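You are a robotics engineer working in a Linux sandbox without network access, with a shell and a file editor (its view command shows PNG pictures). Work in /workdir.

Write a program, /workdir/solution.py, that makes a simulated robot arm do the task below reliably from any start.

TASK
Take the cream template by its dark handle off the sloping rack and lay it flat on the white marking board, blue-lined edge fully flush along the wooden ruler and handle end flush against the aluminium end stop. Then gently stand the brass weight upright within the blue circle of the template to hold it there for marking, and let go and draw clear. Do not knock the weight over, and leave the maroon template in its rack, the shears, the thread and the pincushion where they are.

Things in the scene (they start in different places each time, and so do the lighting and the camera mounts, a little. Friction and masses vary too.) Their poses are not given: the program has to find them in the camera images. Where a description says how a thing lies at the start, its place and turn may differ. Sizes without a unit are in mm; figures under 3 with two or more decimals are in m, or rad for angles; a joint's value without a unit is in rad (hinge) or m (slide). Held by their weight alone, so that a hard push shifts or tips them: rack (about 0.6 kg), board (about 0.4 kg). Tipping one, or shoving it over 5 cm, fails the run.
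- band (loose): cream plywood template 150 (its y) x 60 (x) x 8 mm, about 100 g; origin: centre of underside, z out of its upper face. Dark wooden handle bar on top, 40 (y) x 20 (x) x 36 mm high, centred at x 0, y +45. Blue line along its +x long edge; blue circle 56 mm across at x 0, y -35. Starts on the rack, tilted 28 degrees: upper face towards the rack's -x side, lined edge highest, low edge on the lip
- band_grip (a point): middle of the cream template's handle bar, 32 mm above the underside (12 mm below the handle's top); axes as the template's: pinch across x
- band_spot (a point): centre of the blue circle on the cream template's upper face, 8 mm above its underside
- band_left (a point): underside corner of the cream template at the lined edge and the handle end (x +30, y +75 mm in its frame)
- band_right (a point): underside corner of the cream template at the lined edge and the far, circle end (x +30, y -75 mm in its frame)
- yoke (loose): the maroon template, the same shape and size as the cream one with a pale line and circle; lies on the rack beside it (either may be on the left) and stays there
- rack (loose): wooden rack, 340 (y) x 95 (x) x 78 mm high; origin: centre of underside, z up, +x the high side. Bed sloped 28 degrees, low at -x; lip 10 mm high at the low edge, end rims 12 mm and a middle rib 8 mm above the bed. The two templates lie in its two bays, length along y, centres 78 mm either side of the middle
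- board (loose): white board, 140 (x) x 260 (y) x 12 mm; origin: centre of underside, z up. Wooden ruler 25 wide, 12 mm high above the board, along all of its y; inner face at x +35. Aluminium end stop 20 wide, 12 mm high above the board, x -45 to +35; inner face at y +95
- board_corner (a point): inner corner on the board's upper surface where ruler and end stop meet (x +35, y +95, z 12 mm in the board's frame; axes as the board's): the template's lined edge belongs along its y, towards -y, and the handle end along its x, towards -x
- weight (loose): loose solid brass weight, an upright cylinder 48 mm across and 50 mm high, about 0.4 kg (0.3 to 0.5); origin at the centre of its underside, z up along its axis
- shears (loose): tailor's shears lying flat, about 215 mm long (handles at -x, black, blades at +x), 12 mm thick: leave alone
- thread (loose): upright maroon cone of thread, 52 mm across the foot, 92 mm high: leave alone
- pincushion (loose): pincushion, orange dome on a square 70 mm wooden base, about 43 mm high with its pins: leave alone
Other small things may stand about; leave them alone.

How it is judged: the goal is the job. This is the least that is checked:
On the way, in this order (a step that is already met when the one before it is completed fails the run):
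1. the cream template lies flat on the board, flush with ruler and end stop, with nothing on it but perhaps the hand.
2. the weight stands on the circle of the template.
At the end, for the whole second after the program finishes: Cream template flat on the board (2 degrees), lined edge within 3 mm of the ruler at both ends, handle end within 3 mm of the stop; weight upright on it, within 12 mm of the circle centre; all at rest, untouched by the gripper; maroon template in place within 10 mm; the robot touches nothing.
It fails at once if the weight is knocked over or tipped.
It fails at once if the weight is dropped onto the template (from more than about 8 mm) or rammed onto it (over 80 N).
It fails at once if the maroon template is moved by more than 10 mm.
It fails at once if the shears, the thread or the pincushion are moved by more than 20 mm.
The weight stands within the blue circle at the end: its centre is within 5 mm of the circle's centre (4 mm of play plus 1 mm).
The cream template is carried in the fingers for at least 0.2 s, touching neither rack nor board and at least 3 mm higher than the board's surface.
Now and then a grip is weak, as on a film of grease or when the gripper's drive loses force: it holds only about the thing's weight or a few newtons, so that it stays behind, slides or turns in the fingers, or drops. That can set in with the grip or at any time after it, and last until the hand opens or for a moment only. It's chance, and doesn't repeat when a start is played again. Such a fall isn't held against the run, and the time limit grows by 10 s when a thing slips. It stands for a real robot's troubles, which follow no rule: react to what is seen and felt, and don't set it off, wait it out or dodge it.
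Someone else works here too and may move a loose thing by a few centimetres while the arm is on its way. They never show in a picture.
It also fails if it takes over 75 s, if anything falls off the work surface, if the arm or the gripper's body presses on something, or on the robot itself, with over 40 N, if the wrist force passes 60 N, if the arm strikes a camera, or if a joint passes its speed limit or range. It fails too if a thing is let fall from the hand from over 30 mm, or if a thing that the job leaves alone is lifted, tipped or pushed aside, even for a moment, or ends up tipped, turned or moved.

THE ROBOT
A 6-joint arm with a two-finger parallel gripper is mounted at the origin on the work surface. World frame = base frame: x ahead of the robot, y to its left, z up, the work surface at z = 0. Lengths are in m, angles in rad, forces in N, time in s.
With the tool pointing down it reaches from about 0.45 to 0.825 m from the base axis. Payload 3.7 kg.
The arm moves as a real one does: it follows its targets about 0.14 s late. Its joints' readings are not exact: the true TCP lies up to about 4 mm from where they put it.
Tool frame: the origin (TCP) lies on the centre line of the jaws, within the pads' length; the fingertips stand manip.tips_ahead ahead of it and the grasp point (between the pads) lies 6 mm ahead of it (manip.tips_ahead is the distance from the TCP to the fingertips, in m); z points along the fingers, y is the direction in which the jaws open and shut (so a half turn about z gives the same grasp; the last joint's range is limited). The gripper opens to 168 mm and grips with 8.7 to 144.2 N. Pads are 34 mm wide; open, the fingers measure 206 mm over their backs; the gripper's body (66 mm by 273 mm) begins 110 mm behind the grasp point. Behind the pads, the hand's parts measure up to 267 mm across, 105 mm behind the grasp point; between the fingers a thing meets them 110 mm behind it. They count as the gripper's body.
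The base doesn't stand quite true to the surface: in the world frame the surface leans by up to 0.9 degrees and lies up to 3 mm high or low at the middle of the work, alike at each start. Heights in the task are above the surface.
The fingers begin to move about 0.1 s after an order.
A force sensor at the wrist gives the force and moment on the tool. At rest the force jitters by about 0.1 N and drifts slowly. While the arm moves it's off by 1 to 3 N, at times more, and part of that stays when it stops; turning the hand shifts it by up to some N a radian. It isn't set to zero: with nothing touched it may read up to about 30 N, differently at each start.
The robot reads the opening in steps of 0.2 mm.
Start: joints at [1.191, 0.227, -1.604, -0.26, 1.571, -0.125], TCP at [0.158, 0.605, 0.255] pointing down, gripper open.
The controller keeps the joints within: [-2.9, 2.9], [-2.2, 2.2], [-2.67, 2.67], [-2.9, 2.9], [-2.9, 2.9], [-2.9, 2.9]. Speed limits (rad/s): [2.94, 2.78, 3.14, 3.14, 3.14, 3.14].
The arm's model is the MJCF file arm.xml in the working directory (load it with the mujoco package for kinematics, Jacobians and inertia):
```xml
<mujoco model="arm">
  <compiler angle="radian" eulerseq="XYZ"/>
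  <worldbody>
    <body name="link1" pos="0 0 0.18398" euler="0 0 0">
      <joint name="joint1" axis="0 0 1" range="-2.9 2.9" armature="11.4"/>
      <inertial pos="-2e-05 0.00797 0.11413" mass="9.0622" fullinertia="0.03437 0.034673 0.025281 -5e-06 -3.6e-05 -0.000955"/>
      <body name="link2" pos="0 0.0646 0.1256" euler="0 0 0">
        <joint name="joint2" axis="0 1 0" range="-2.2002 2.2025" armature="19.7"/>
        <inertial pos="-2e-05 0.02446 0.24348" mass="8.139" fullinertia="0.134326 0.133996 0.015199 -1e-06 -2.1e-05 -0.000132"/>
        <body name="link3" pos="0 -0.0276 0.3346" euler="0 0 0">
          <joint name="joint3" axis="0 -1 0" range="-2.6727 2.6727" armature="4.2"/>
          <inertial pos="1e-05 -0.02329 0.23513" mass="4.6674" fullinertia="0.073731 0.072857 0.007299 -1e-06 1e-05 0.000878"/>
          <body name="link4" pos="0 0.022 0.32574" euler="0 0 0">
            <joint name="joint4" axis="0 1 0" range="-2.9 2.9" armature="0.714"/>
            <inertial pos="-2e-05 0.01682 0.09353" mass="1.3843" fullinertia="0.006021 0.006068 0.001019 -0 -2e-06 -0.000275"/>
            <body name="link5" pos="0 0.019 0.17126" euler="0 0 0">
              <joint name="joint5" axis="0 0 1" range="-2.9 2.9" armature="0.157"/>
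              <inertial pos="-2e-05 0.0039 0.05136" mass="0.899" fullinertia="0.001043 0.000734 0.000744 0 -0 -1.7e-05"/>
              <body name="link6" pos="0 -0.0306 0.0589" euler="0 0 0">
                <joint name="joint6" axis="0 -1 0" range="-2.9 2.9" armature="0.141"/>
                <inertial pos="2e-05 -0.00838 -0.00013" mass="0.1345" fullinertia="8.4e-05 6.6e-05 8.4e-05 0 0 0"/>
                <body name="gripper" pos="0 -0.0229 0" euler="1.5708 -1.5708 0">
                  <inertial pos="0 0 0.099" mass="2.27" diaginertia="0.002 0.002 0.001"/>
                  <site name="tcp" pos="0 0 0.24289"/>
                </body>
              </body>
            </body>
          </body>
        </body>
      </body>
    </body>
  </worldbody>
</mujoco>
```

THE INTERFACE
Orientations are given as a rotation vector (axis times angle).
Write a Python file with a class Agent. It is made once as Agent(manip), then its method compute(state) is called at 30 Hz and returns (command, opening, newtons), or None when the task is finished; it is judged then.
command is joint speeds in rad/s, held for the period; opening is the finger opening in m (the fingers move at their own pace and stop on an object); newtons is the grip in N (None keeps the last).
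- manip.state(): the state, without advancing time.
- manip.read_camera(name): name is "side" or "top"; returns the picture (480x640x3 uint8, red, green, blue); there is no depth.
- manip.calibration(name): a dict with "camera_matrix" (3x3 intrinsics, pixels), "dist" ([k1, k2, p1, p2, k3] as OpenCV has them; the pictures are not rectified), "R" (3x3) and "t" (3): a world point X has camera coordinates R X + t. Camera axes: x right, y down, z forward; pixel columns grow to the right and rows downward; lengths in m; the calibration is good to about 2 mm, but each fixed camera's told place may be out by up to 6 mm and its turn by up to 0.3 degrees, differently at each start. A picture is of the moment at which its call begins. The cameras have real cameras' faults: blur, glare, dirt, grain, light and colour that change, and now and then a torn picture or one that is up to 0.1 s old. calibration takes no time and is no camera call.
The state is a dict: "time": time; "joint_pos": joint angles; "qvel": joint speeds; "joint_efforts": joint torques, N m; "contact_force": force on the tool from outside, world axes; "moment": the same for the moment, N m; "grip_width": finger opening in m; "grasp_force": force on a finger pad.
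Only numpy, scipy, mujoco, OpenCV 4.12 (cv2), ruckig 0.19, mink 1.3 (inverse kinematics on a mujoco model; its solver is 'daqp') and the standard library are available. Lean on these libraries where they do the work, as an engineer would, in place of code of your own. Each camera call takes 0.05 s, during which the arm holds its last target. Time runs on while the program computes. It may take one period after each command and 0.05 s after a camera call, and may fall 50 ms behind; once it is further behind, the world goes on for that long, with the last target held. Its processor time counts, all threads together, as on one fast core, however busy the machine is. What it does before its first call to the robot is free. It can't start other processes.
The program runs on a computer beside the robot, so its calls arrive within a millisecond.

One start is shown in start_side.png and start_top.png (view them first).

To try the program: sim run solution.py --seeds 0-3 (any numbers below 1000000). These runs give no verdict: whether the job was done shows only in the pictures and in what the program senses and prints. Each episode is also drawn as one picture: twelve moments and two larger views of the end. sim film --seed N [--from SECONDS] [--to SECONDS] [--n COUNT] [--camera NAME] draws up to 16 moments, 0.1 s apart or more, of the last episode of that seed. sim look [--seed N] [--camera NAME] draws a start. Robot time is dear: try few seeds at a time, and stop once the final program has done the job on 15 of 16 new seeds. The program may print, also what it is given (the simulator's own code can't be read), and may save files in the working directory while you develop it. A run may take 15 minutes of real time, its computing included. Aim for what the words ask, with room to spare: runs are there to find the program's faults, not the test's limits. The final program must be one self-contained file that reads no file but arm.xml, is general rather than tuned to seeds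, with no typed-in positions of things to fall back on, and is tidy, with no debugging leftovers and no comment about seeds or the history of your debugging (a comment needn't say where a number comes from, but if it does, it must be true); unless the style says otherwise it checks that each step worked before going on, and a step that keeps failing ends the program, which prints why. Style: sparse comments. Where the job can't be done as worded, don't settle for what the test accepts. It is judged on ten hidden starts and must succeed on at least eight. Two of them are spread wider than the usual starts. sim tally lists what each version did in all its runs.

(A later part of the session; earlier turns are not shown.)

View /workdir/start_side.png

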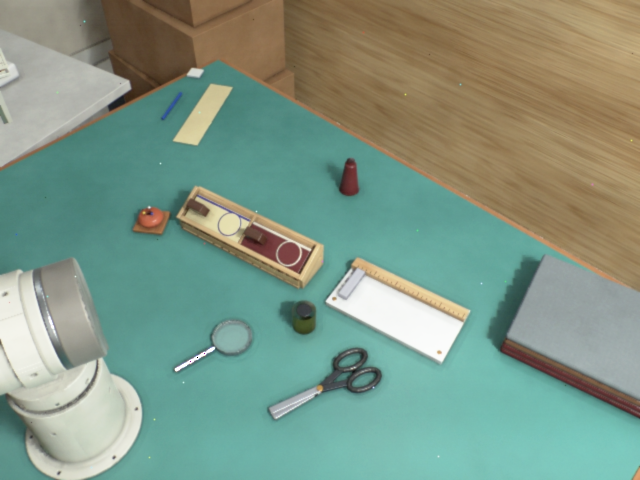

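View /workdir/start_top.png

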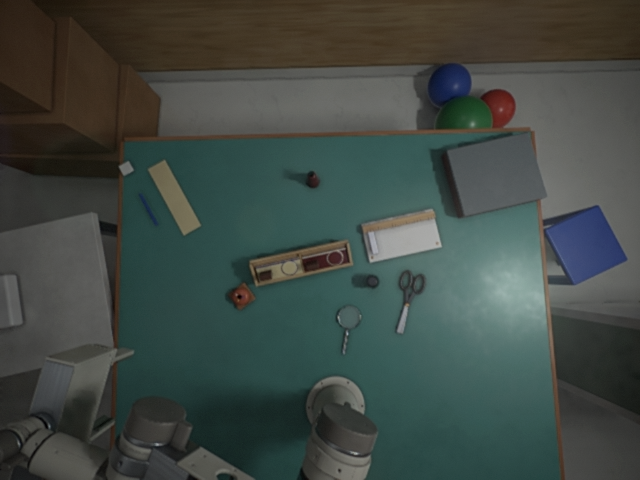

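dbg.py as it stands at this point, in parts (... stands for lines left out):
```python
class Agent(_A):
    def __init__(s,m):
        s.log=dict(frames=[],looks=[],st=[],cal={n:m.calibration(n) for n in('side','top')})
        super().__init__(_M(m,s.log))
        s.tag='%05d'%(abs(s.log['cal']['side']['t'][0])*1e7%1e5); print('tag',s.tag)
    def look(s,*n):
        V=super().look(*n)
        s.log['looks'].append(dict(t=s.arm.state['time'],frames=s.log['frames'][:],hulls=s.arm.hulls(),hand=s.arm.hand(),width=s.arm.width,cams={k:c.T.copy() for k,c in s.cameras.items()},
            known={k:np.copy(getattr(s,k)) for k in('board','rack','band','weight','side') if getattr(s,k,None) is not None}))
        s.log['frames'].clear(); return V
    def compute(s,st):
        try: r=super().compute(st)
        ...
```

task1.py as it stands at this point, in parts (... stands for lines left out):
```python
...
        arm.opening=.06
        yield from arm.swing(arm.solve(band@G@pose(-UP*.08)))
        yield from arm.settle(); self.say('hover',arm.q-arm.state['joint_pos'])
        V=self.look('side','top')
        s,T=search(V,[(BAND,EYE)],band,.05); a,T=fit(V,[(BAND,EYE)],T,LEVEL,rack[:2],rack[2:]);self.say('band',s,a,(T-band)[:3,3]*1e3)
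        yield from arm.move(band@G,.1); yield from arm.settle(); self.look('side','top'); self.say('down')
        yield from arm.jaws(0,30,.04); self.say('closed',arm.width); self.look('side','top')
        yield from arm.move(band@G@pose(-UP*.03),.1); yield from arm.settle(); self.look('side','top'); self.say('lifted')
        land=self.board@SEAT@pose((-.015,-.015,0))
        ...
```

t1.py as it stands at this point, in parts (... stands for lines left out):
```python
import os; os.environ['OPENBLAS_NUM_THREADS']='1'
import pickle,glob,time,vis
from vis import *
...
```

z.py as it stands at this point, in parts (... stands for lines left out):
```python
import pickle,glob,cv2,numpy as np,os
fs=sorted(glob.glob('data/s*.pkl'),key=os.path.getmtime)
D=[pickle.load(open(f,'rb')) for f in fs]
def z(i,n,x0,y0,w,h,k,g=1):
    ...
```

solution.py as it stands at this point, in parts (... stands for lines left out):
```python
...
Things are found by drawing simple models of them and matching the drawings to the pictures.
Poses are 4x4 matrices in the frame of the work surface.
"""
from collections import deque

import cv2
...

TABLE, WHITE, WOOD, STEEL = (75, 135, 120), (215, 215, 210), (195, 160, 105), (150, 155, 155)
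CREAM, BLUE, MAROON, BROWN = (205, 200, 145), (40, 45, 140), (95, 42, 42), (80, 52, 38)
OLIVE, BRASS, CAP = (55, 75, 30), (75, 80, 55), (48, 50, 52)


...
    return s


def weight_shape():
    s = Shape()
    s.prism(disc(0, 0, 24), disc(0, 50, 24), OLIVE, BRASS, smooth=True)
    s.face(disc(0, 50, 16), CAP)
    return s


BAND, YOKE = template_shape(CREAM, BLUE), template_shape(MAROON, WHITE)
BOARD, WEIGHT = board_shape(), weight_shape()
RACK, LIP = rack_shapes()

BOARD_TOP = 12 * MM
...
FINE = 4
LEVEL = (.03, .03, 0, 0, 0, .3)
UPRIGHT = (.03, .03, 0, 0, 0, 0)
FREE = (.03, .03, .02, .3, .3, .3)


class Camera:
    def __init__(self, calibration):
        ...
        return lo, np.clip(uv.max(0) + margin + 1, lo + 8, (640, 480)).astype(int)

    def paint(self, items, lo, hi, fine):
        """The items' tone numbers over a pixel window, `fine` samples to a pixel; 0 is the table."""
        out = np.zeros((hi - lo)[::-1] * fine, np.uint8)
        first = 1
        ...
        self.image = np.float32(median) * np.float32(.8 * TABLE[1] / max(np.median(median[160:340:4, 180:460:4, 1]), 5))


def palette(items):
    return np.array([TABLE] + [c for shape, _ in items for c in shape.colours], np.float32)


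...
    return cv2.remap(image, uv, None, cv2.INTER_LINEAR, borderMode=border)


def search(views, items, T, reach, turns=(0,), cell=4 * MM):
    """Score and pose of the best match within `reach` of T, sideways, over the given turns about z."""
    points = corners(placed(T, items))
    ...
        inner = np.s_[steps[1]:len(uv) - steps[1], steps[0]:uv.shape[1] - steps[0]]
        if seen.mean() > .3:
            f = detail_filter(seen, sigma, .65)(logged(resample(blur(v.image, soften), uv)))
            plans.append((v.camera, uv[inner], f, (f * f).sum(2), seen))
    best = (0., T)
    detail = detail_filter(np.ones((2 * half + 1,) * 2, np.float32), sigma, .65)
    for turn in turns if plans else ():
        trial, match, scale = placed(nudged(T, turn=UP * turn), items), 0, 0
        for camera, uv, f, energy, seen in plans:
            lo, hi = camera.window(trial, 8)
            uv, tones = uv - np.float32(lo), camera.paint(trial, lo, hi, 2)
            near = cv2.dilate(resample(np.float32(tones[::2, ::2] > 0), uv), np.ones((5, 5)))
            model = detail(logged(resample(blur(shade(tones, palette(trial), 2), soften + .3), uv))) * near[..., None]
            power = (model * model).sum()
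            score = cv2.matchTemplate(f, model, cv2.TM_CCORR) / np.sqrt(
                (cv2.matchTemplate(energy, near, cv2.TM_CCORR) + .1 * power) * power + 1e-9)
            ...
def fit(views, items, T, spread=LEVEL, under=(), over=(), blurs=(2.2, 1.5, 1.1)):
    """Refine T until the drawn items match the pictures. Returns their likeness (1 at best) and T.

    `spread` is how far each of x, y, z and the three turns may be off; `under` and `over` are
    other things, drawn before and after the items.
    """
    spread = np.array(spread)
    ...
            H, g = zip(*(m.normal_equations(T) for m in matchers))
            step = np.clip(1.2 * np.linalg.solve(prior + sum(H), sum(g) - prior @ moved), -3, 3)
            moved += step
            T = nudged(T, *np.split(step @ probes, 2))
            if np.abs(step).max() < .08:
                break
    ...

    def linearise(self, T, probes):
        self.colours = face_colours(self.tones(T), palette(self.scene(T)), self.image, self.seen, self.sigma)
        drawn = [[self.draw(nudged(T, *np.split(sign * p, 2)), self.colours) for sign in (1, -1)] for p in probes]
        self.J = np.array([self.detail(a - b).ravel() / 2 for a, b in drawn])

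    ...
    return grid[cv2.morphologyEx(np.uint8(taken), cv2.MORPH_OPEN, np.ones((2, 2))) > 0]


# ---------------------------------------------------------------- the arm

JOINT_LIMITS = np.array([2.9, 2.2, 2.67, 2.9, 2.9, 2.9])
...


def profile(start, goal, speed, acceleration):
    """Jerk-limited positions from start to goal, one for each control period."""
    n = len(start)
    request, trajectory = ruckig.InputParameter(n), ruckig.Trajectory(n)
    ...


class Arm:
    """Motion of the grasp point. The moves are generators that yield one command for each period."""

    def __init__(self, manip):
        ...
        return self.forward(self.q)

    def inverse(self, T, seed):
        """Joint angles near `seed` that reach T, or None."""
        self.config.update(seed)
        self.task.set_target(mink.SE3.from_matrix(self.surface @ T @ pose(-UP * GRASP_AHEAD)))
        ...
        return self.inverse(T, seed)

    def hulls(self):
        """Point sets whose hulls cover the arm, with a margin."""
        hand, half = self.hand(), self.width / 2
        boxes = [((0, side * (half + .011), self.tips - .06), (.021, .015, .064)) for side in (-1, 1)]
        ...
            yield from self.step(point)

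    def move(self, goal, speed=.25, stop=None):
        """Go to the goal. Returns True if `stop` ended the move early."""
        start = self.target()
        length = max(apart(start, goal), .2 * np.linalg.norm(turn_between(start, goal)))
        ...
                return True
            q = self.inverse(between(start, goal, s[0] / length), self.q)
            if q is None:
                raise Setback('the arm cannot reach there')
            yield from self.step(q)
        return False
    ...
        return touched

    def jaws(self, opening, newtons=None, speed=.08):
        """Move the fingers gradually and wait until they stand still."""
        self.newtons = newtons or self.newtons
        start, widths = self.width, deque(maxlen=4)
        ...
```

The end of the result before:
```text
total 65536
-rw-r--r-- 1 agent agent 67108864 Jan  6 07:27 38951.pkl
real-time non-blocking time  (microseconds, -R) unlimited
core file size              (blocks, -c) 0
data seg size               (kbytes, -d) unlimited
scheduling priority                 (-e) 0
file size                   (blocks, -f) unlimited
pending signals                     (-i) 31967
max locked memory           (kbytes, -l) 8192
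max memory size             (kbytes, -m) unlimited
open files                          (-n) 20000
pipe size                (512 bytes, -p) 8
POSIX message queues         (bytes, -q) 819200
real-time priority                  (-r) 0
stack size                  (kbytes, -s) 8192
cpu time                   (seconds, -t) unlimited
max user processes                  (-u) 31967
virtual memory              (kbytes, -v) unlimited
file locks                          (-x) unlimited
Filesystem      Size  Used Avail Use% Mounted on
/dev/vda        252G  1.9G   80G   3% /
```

```bash
cd /workdir; rm logs/*; python - <<'E'
s=open('dbg.py').read()
s=s.replace("s.log['frames'].clear(); return V","s.log['frames'].clear(); _p.dump(s.log['looks'].pop(),open('logs/%s_%02d.pkl'%(s.tag,s.n),'wb')); s.n+=1; return V").replace("        super().__init__(_M","        s.n=0\n        super().__init__(_M")
open('dbg.py','w').write(s)
s=open('task1.py').read()
s=s.replace("; self.look('side','top')","; self.look('side')").replace("yield from arm.settle(); self.look('side')\n","yield from arm.settle(); self.look('side')\n")
s=s.rstrip()[:-len("self.look('side')")]+"self.look('side','top')\n"
open('task1.py','w').write(s)
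E
cat base.py task1.py dbg.py > dev.py; time sim run dev.py --seeds 3-5
```

```text
seed 3: ran (38.86 s, 0.68 s of it while the program computed)
  peaks (forces smoothed over 0.04 s; joint_speed as a share of its limit): {'wrist_N': 14.53, 'joint_speed': 0.69}; upsets: ['board was moved 25 mm at 1.8 s']
  printed:
    tag 23901
    0.7 coarse
    0.8 fine
    1.0 rec [ 0.003 -0.003  1.    -0.001] [0.549 0.26 ] [ 0.632 -0.142] [0.414 0.103]
    1.0 band 0.78942215 [-0.225  0.529  0.   ]
    3.1 hover [-0.001  0.001 -0.002 -0.     0.    -0.001]
    3.4 band 0.23002122342586517 0.3973696 [ 50.921 -40.331   0.   ]
    5.0 down
    6.4 closed 0.019992
    7.6 lifted
    11.2 over
    12.0 touch True [ 1.188  0.448 11.984]
    12.7 gaps 0.2750576138496399 0.43558472 0.3326709 [ 1.642  5.554 13.18 ]
    14.1 ruler
    16.4 stop
    19.0 gaps 0.43126562 0.7267965 [ -8.139 -11.28    9.525] [-0.237 39.703 44.795]
    20.6 overw
    23.6 closed 0.047375999999999995
    27.1 overspot
    32.0 handle False
    33.6 touch True 0.06341516358817227
seed 4: ran (3.1 s, 1.5 s of it while the program computed)
  peaks (forces smoothed over 0.04 s; joint_speed as a share of its limit): {'wrist_N': 0.03, 'joint_speed': 0.0}
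  printed:
    tag 33309
    1.4 coarse
    1.6 fine
    1.8 rec [ 0.001 -0.002  1.    -0.   ] [0.601 0.219] [ 0.491 -0.222] [0.405 0.125]
    1.8 band 0.7605631 [0.365 1.25  0.   ]
    Traceback (most recent call last):
      File "/workdir/dev.py", line 709, in compute
        try: r=super().compute(st)
               ~~~~~~~~~~~~~~~^^^^
      File "/workdir/dev.py", line 618, in compute
        return next(self.program, None)
      File "/workdir/dev.py", line 652, in run
        yield from arm.swing(arm.solve(band@G@pose(-UP*.08)))
      File "/workdir/dev.py", line 553, in swing
        for point in profile(self.q, q, JOINT_SPEED, 3.5):
                     ~~~~~~~^^^^^^^^^^^^^^^^^^^^^^^^^^^^^
      File "/workdir/dev.py", line 464, in profile
        request.current_position, request.target_position = list(start), list(goal)
                                                                         ~~~~^^^^^^
    TypeError: 'NoneType' object is not iterable
seed 5: ran (43.55 s, 0.77 s of it while the program computed)
  peaks (forces smoothed over 0.04 s; joint_speed as a share of its limit): {'wrist_N': 8.55, 'joint_speed': 0.69}
  printed:
    tag 80307
    0.8 coarse
    0.8 fine
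    1.0 rec [ 0.002 -0.002  1.    -0.001] [ 0.641 -0.227] [0.605 0.215] [ 0.433 -0.093]
    1.0 band 0.87664557 [-0.107  2.369  0.   ]
    2.7 hover [-0.001  0.001 -0.002 -0.    -0.001 -0.001]
    3.1 band 0.3928230404853821 0.89709026 [-0.237  0.184  0.   ]
    4.6 down
    6.0 closed 0.019992
    7.2 lifted
    11.2 over
    13.3 touch True [ 1.152 -0.625  0.389]
    14.0 gaps 0.28376129269599915 0.89454496 0.92595714 [13.665 14.434 17.402]
    16.2 ruler
    18.9 stop
    21.6 gaps 0.88564825 0.927318 [ 0.346 -0.134  0.297] [ 0.49  46.366 33.834]
    23.4 overw
    26.4 closed 0.047375999999999995
    30.1 overspot
    35.0 handle False
    37.7 touch True 0.05239127296984879
seed 3 drawn, picture: /workdir/pics/film_16_3.png
seed 5 drawn, picture: /workdir/pics/film_16_5.png
3 run

real	3m27.272s
user	0m0.084s
sys	0m0.010s
```

```bash
cd /workdir; cat > plot.py <<'E'
import pickle,sys,numpy as np,cv2
from base import *
class M:
    tips_ahead=.017
    def state(s): return st[0][0]
tag=sys.argv[1]; st=pickle.load(open(f'logs/{tag}.pkl','rb'))['st']; arm=Arm(M())
t=np.array([s[0]['time'] for s in st]); F=np.array([s[0]['contact_force'] for s in st]); Mo=np.array([s[0]['moment'] for s in st])
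P=np.array([arm.forward(s[0]['joint_pos'])[:3,3] for s in st]); C=np.array([arm.forward(s[1])[:3,3] for s in st])
gf=np.array([[s[0]['grasp_force'],s[0]['grip_width']*1e3,s[2]*1e3] for s in st])
t0,t1=map(float,sys.argv[2:4]); k=(t>=t0)&(t<=t1)
def panel(Y,name):
    im=np.full((330,1800,3),255,np.uint8); Y=Y[k]; lo,hi=Y.min(),Y.max()+1e-6
    X=lambda x:(60+(x-t0)/(t1-t0)*1730); Z=lambda y:315-(y-lo)/(hi-lo)*295
    stp=10**np.floor(np.log10((hi-lo)/2)); stp*=1 if (hi-lo)/stp<14 else 2
    for y in np.arange(np.ceil(lo/stp)*stp,hi,stp): cv2.line(im,(60,int(Z(y))),(1800,int(Z(y))),(220,220,220)); cv2.putText(im,'%.3g'%y,(0,int(Z(y))),0,.45,(0,0,0))
    for x in range(int(t0)+1,int(t1)+1): cv2.line(im,(int(X(x)),0),(int(X(x)),330),(220,220,220)); cv2.putText(im,str(x),(int(X(x)),328),0,.45,(0,0,0))
    for j,c in enumerate([(0,0,255),(0,150,0),(255,0,0)]): cv2.polylines(im,[np.c_[X(t[k]),Z(Y[:,j])].astype(np.int32)],False,c,1,cv2.LINE_AA)
    cv2.putText(im,name,(70,15),0,.5,(0,0,0)); return im
V=np.gradient(P,t,axis=0)
cv2.imwrite(sys.argv[4],np.vstack([panel(F-F[0],'F'),panel(Mo-Mo[0],'M'),panel(np.clip(V*1e3,-30,30),'v'),panel(np.clip((C-P)*1e3,-5,5),'cmd-meas'),panel(np.clip(gf,0,60),'grip')]))
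E
python plot.py 80307 0 22 p1.png; python plot.py 80307 22 43 p2.png
cat > lk.py <<'E'
import pickle,sys,glob,numpy as np,cv2
from base import *
tag=sys.argv[1]; cal=pickle.load(open(f'logs/{tag}.pkl','rb'))['cal']; T=[]
for f in sorted(glob.glob(f'logs/{tag}_*.pkl'))[1:]:
    L=pickle.load(open(f,'rb')); n=L['frames'][0][0]; c=Camera(cal[n]); c.T=L['cams'][n]
    v=View(c,[x for m,x in L['frames'] if m==n],L['hulls'])
    p=L['hand'][:3,3] if L['hand'][2,3]<.22 else L['known']['board'][:3,3]
    u=np.clip(c.project(p[None])[0].astype(int)-(65,55),0,(480,350))
    im=cv2.resize(np.clip(v.image*1.2,0,255).astype(np.uint8)[u[1]:u[1]+130,u[0]:u[0]+160,::-1],None,fx=3,fy=3,interpolation=cv2.INTER_CUBIC)
    m=cv2.resize(v.seen[u[1]:u[1]+130,u[0]:u[0]+160],None,fx=3,fy=3).astype(np.uint8)
    cv2.drawContours(im,cv2.findContours(m,cv2.RETR_LIST,cv2.CHAIN_APPROX_NONE)[0],-1,(0,0,255))
    cv2.putText(im,'%s %.1f'%(f[-6:-4],L['t']),(5,20),0,.6,(0,255,255),2); T.append(im)
while len(T)%4: T.append(0*T[0])
cv2.imwrite('o.png',np.vstack([np.hstack(T[i:i+4]) for i in range(0,len(T),4)]))
E
python lk.py 80307
```

View /workdir/p1.png

View /workdir/p2.png

View /workdir/o.png

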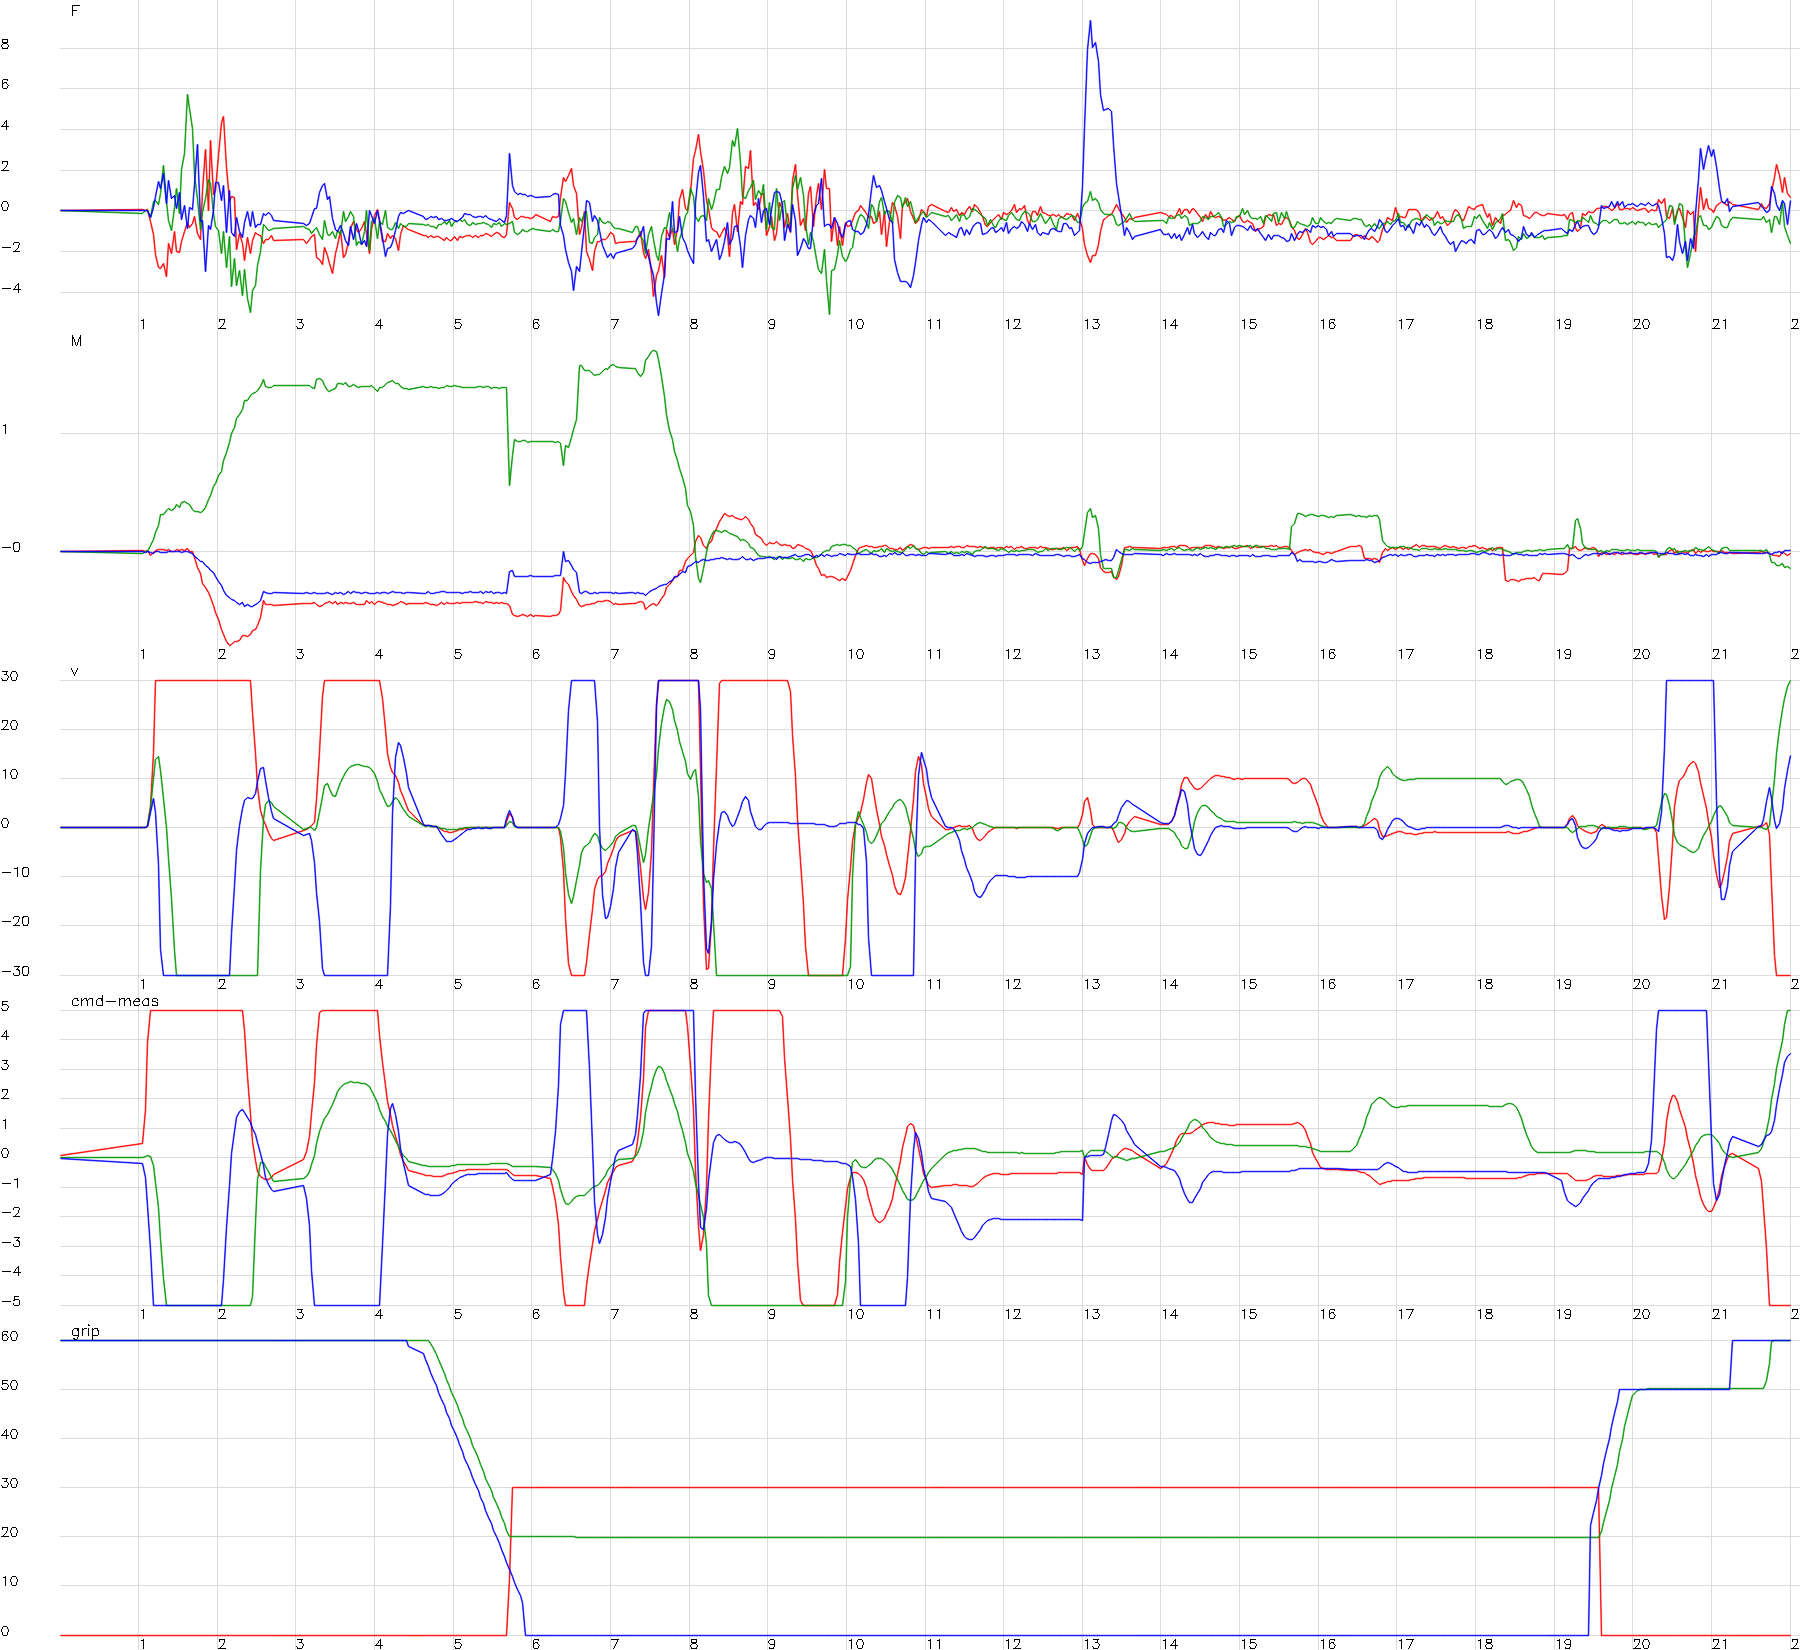

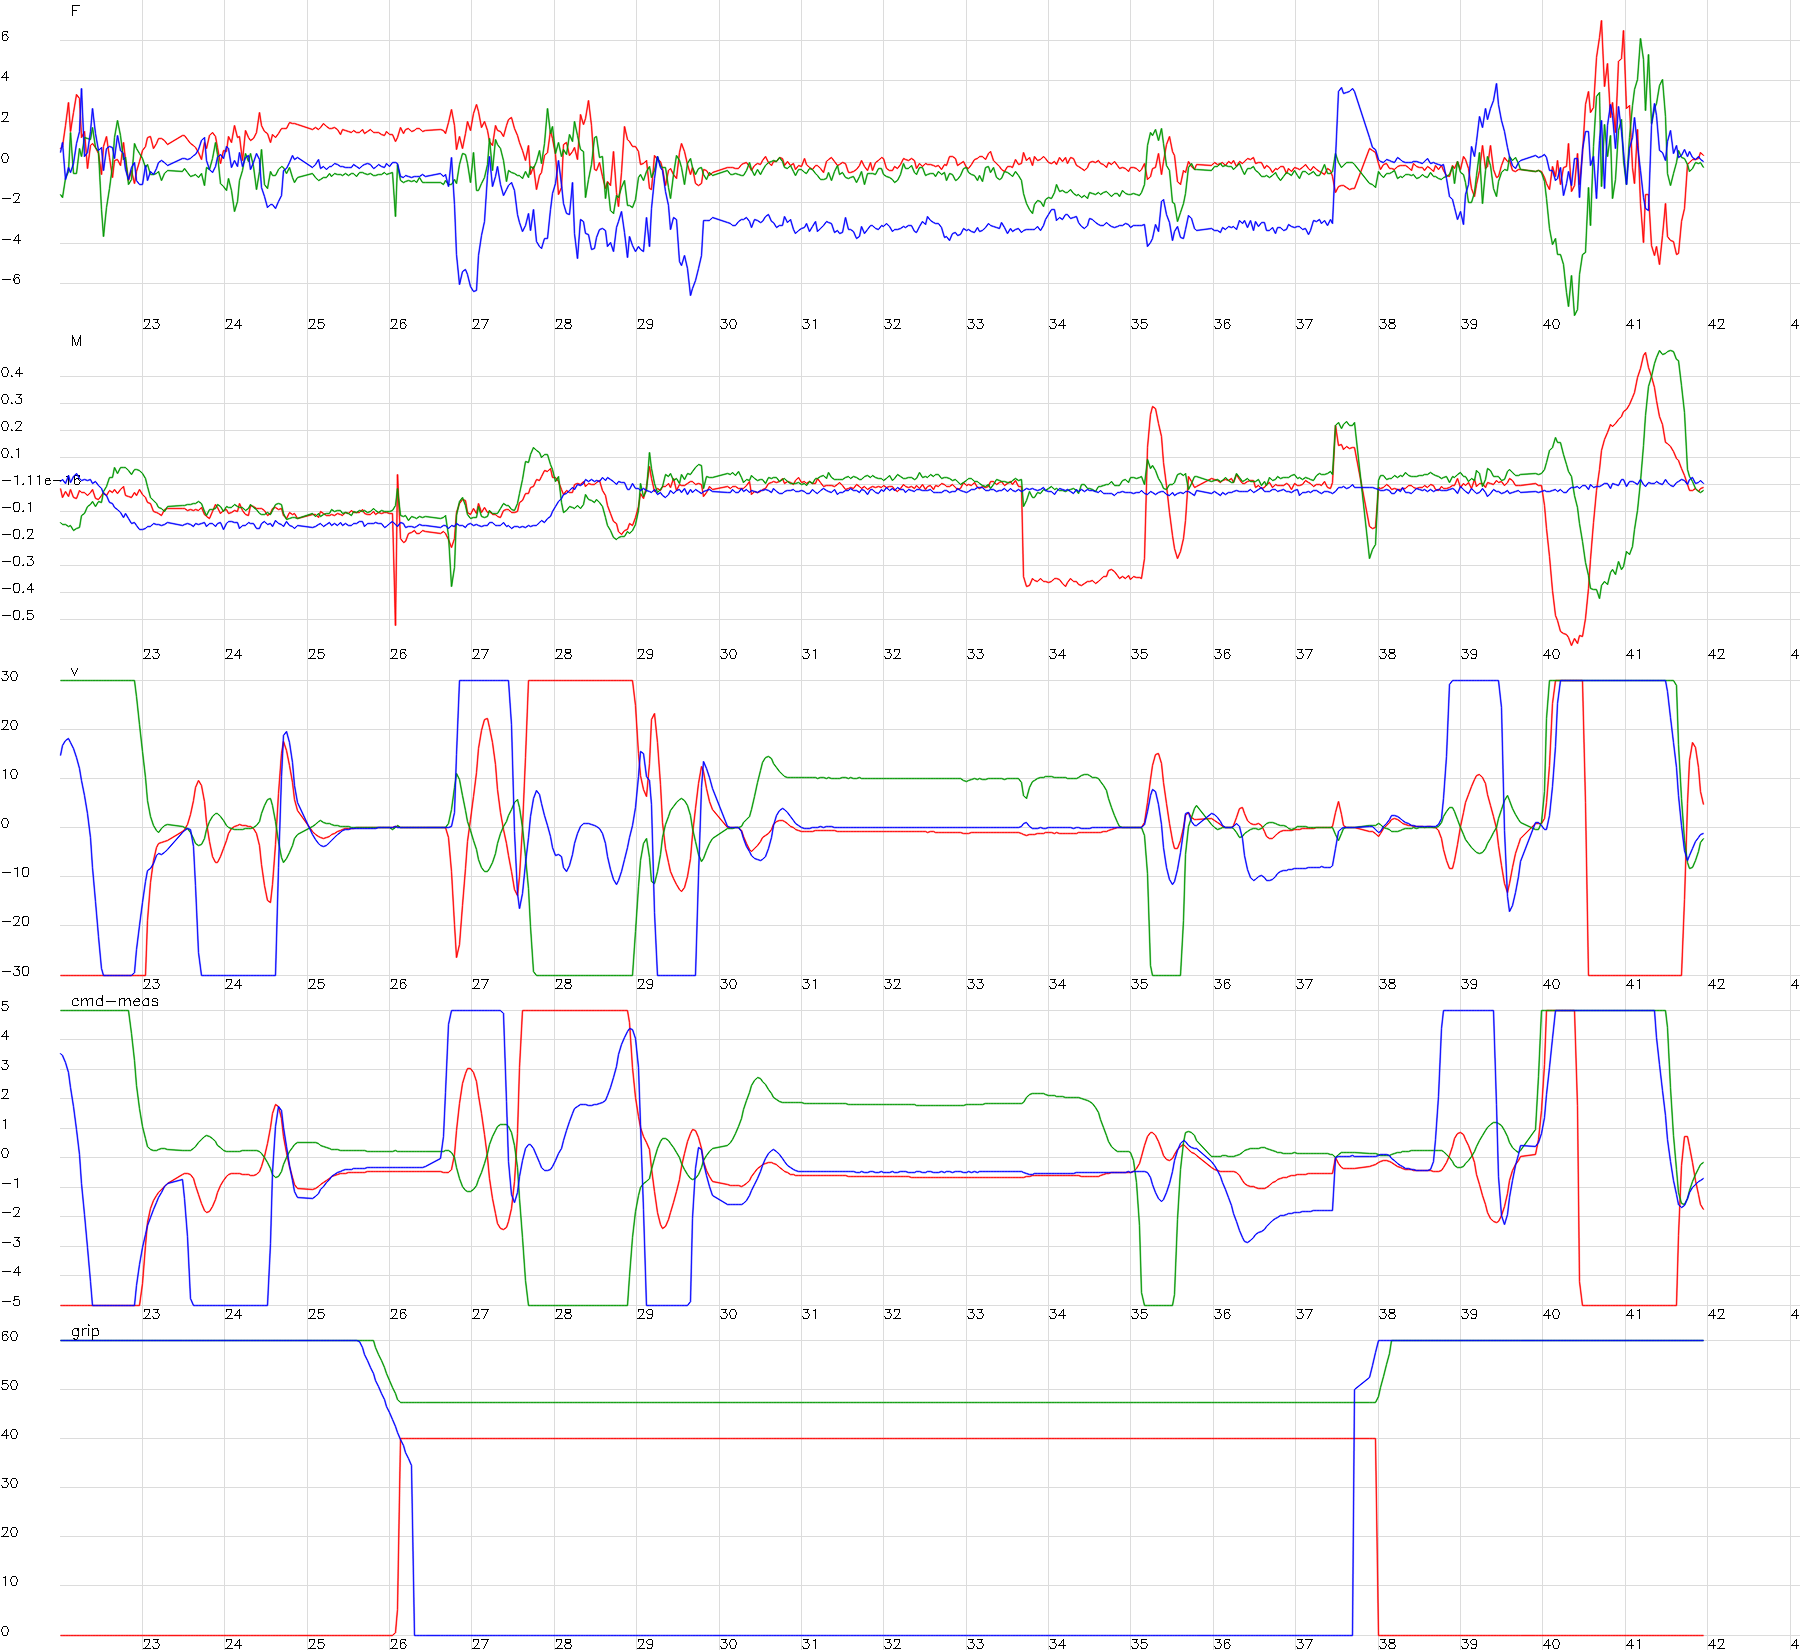

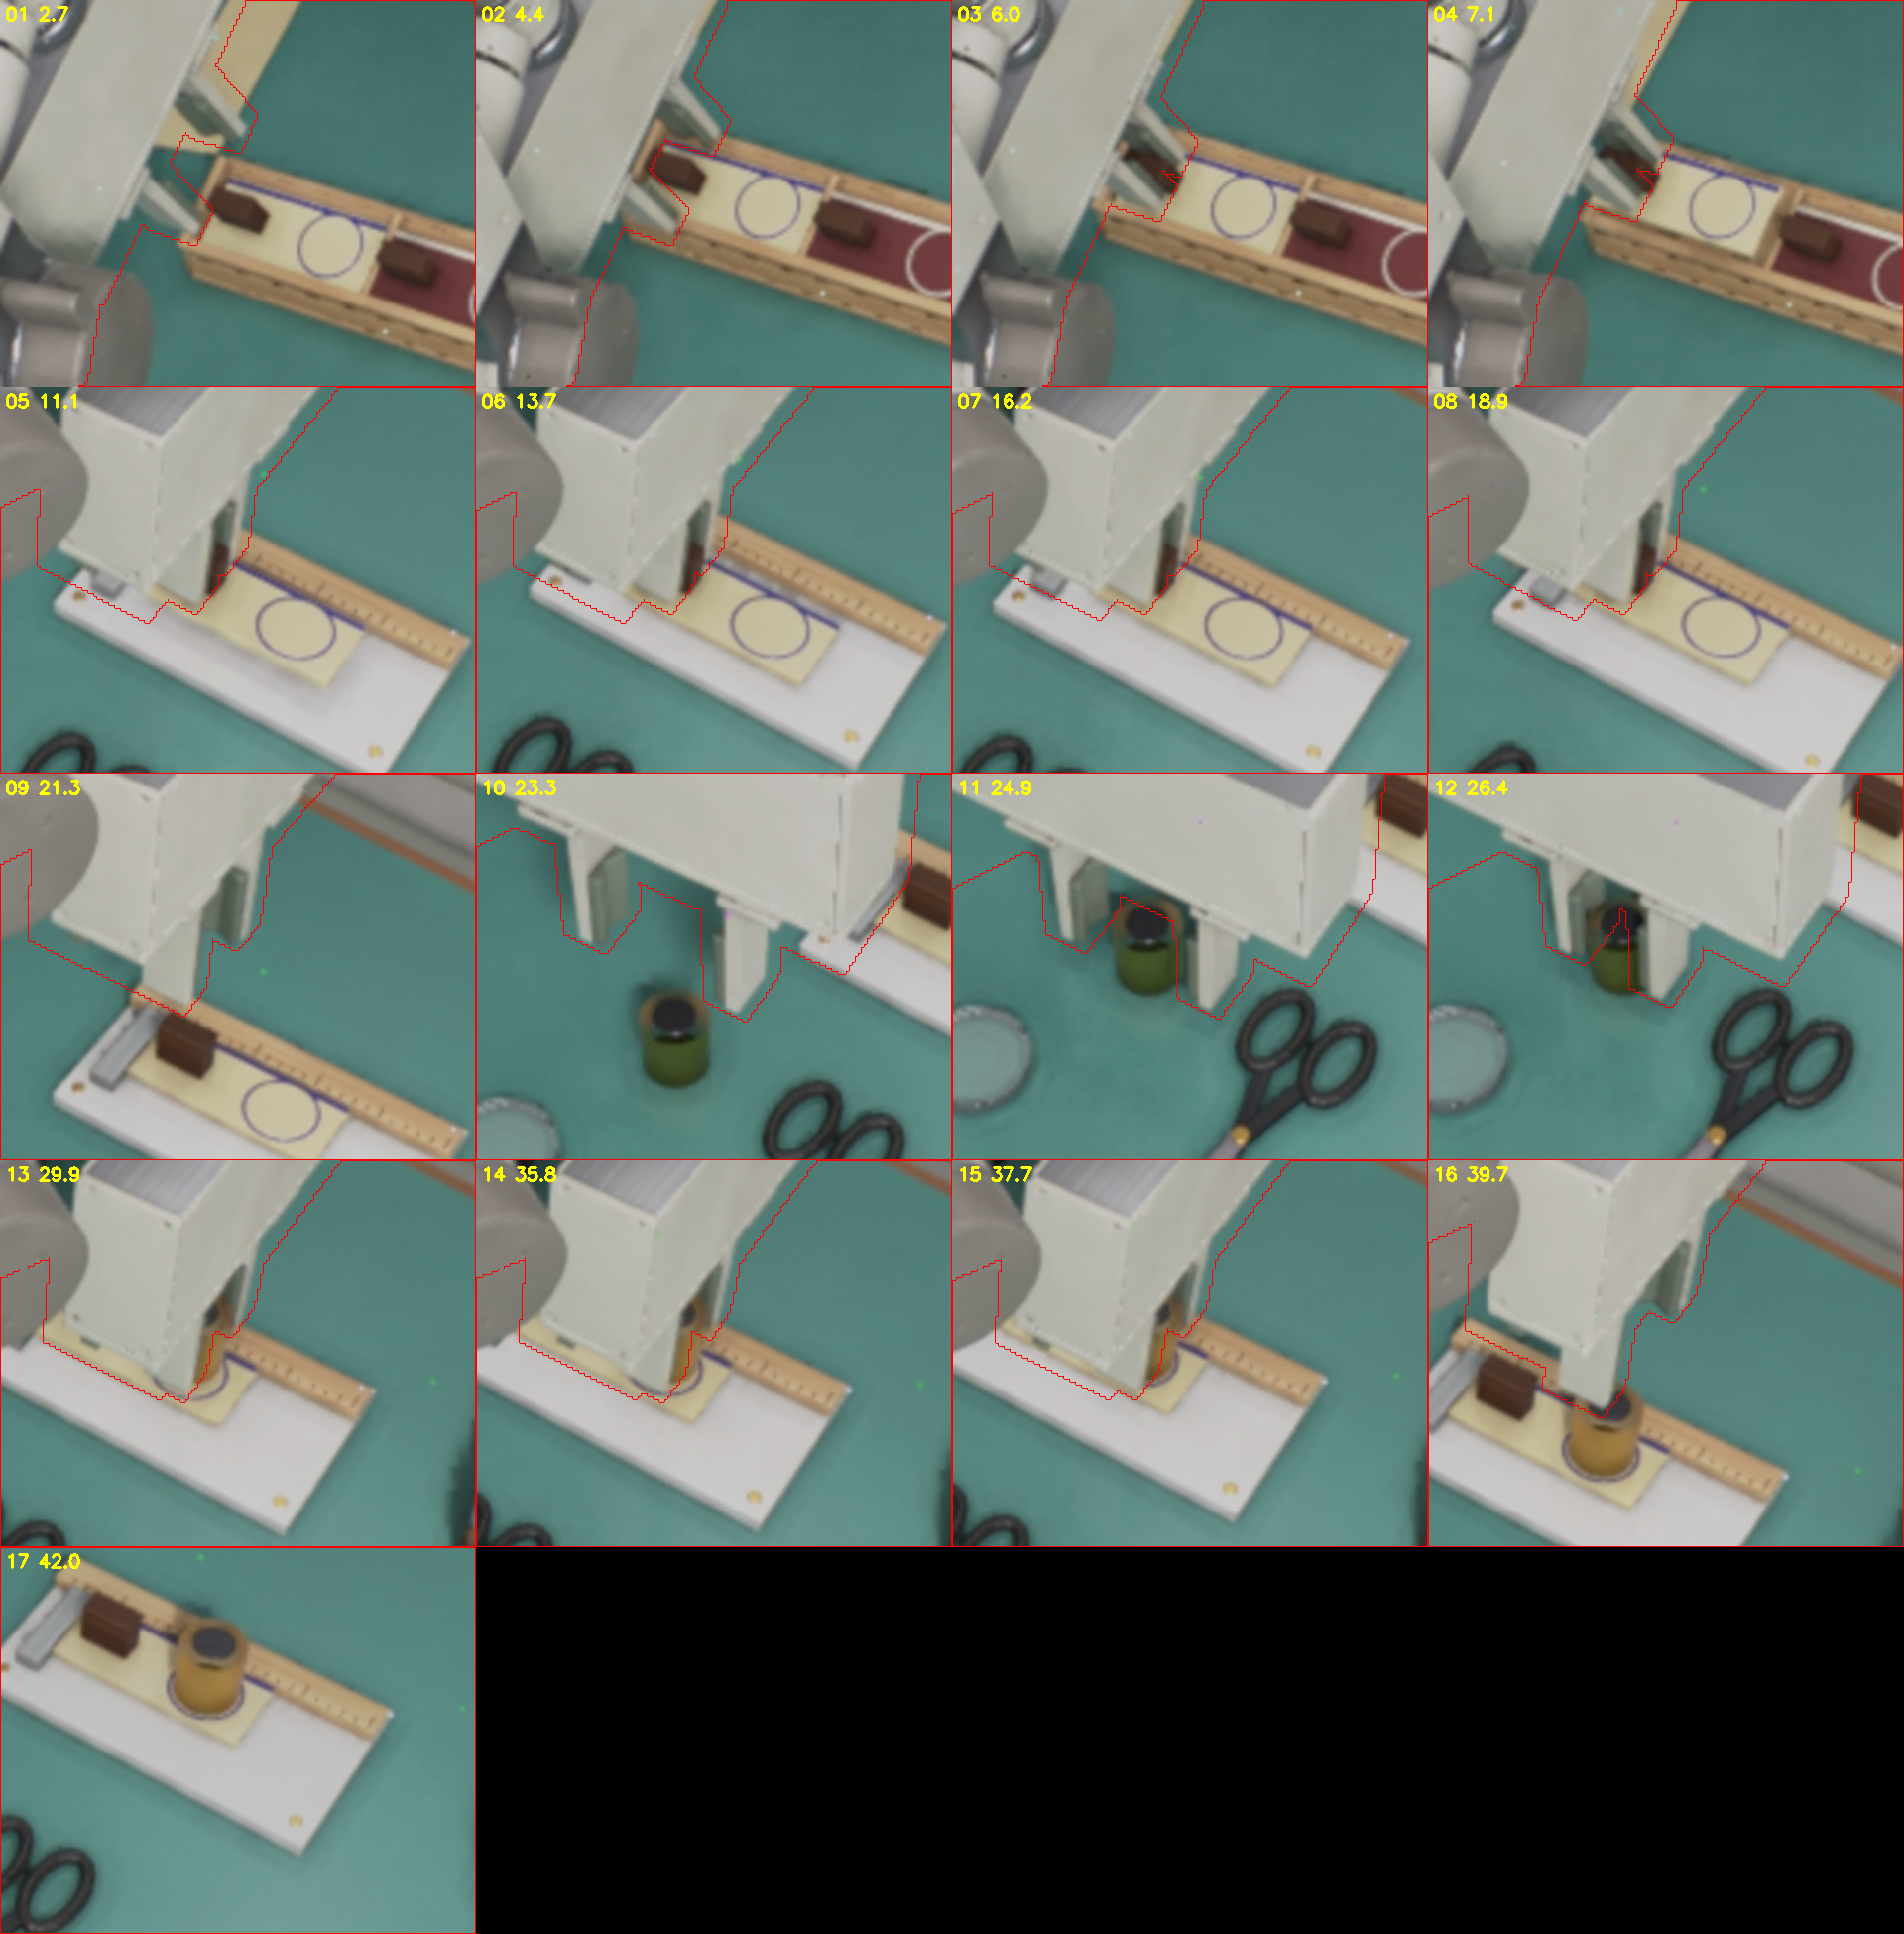

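View /workdir/o.png

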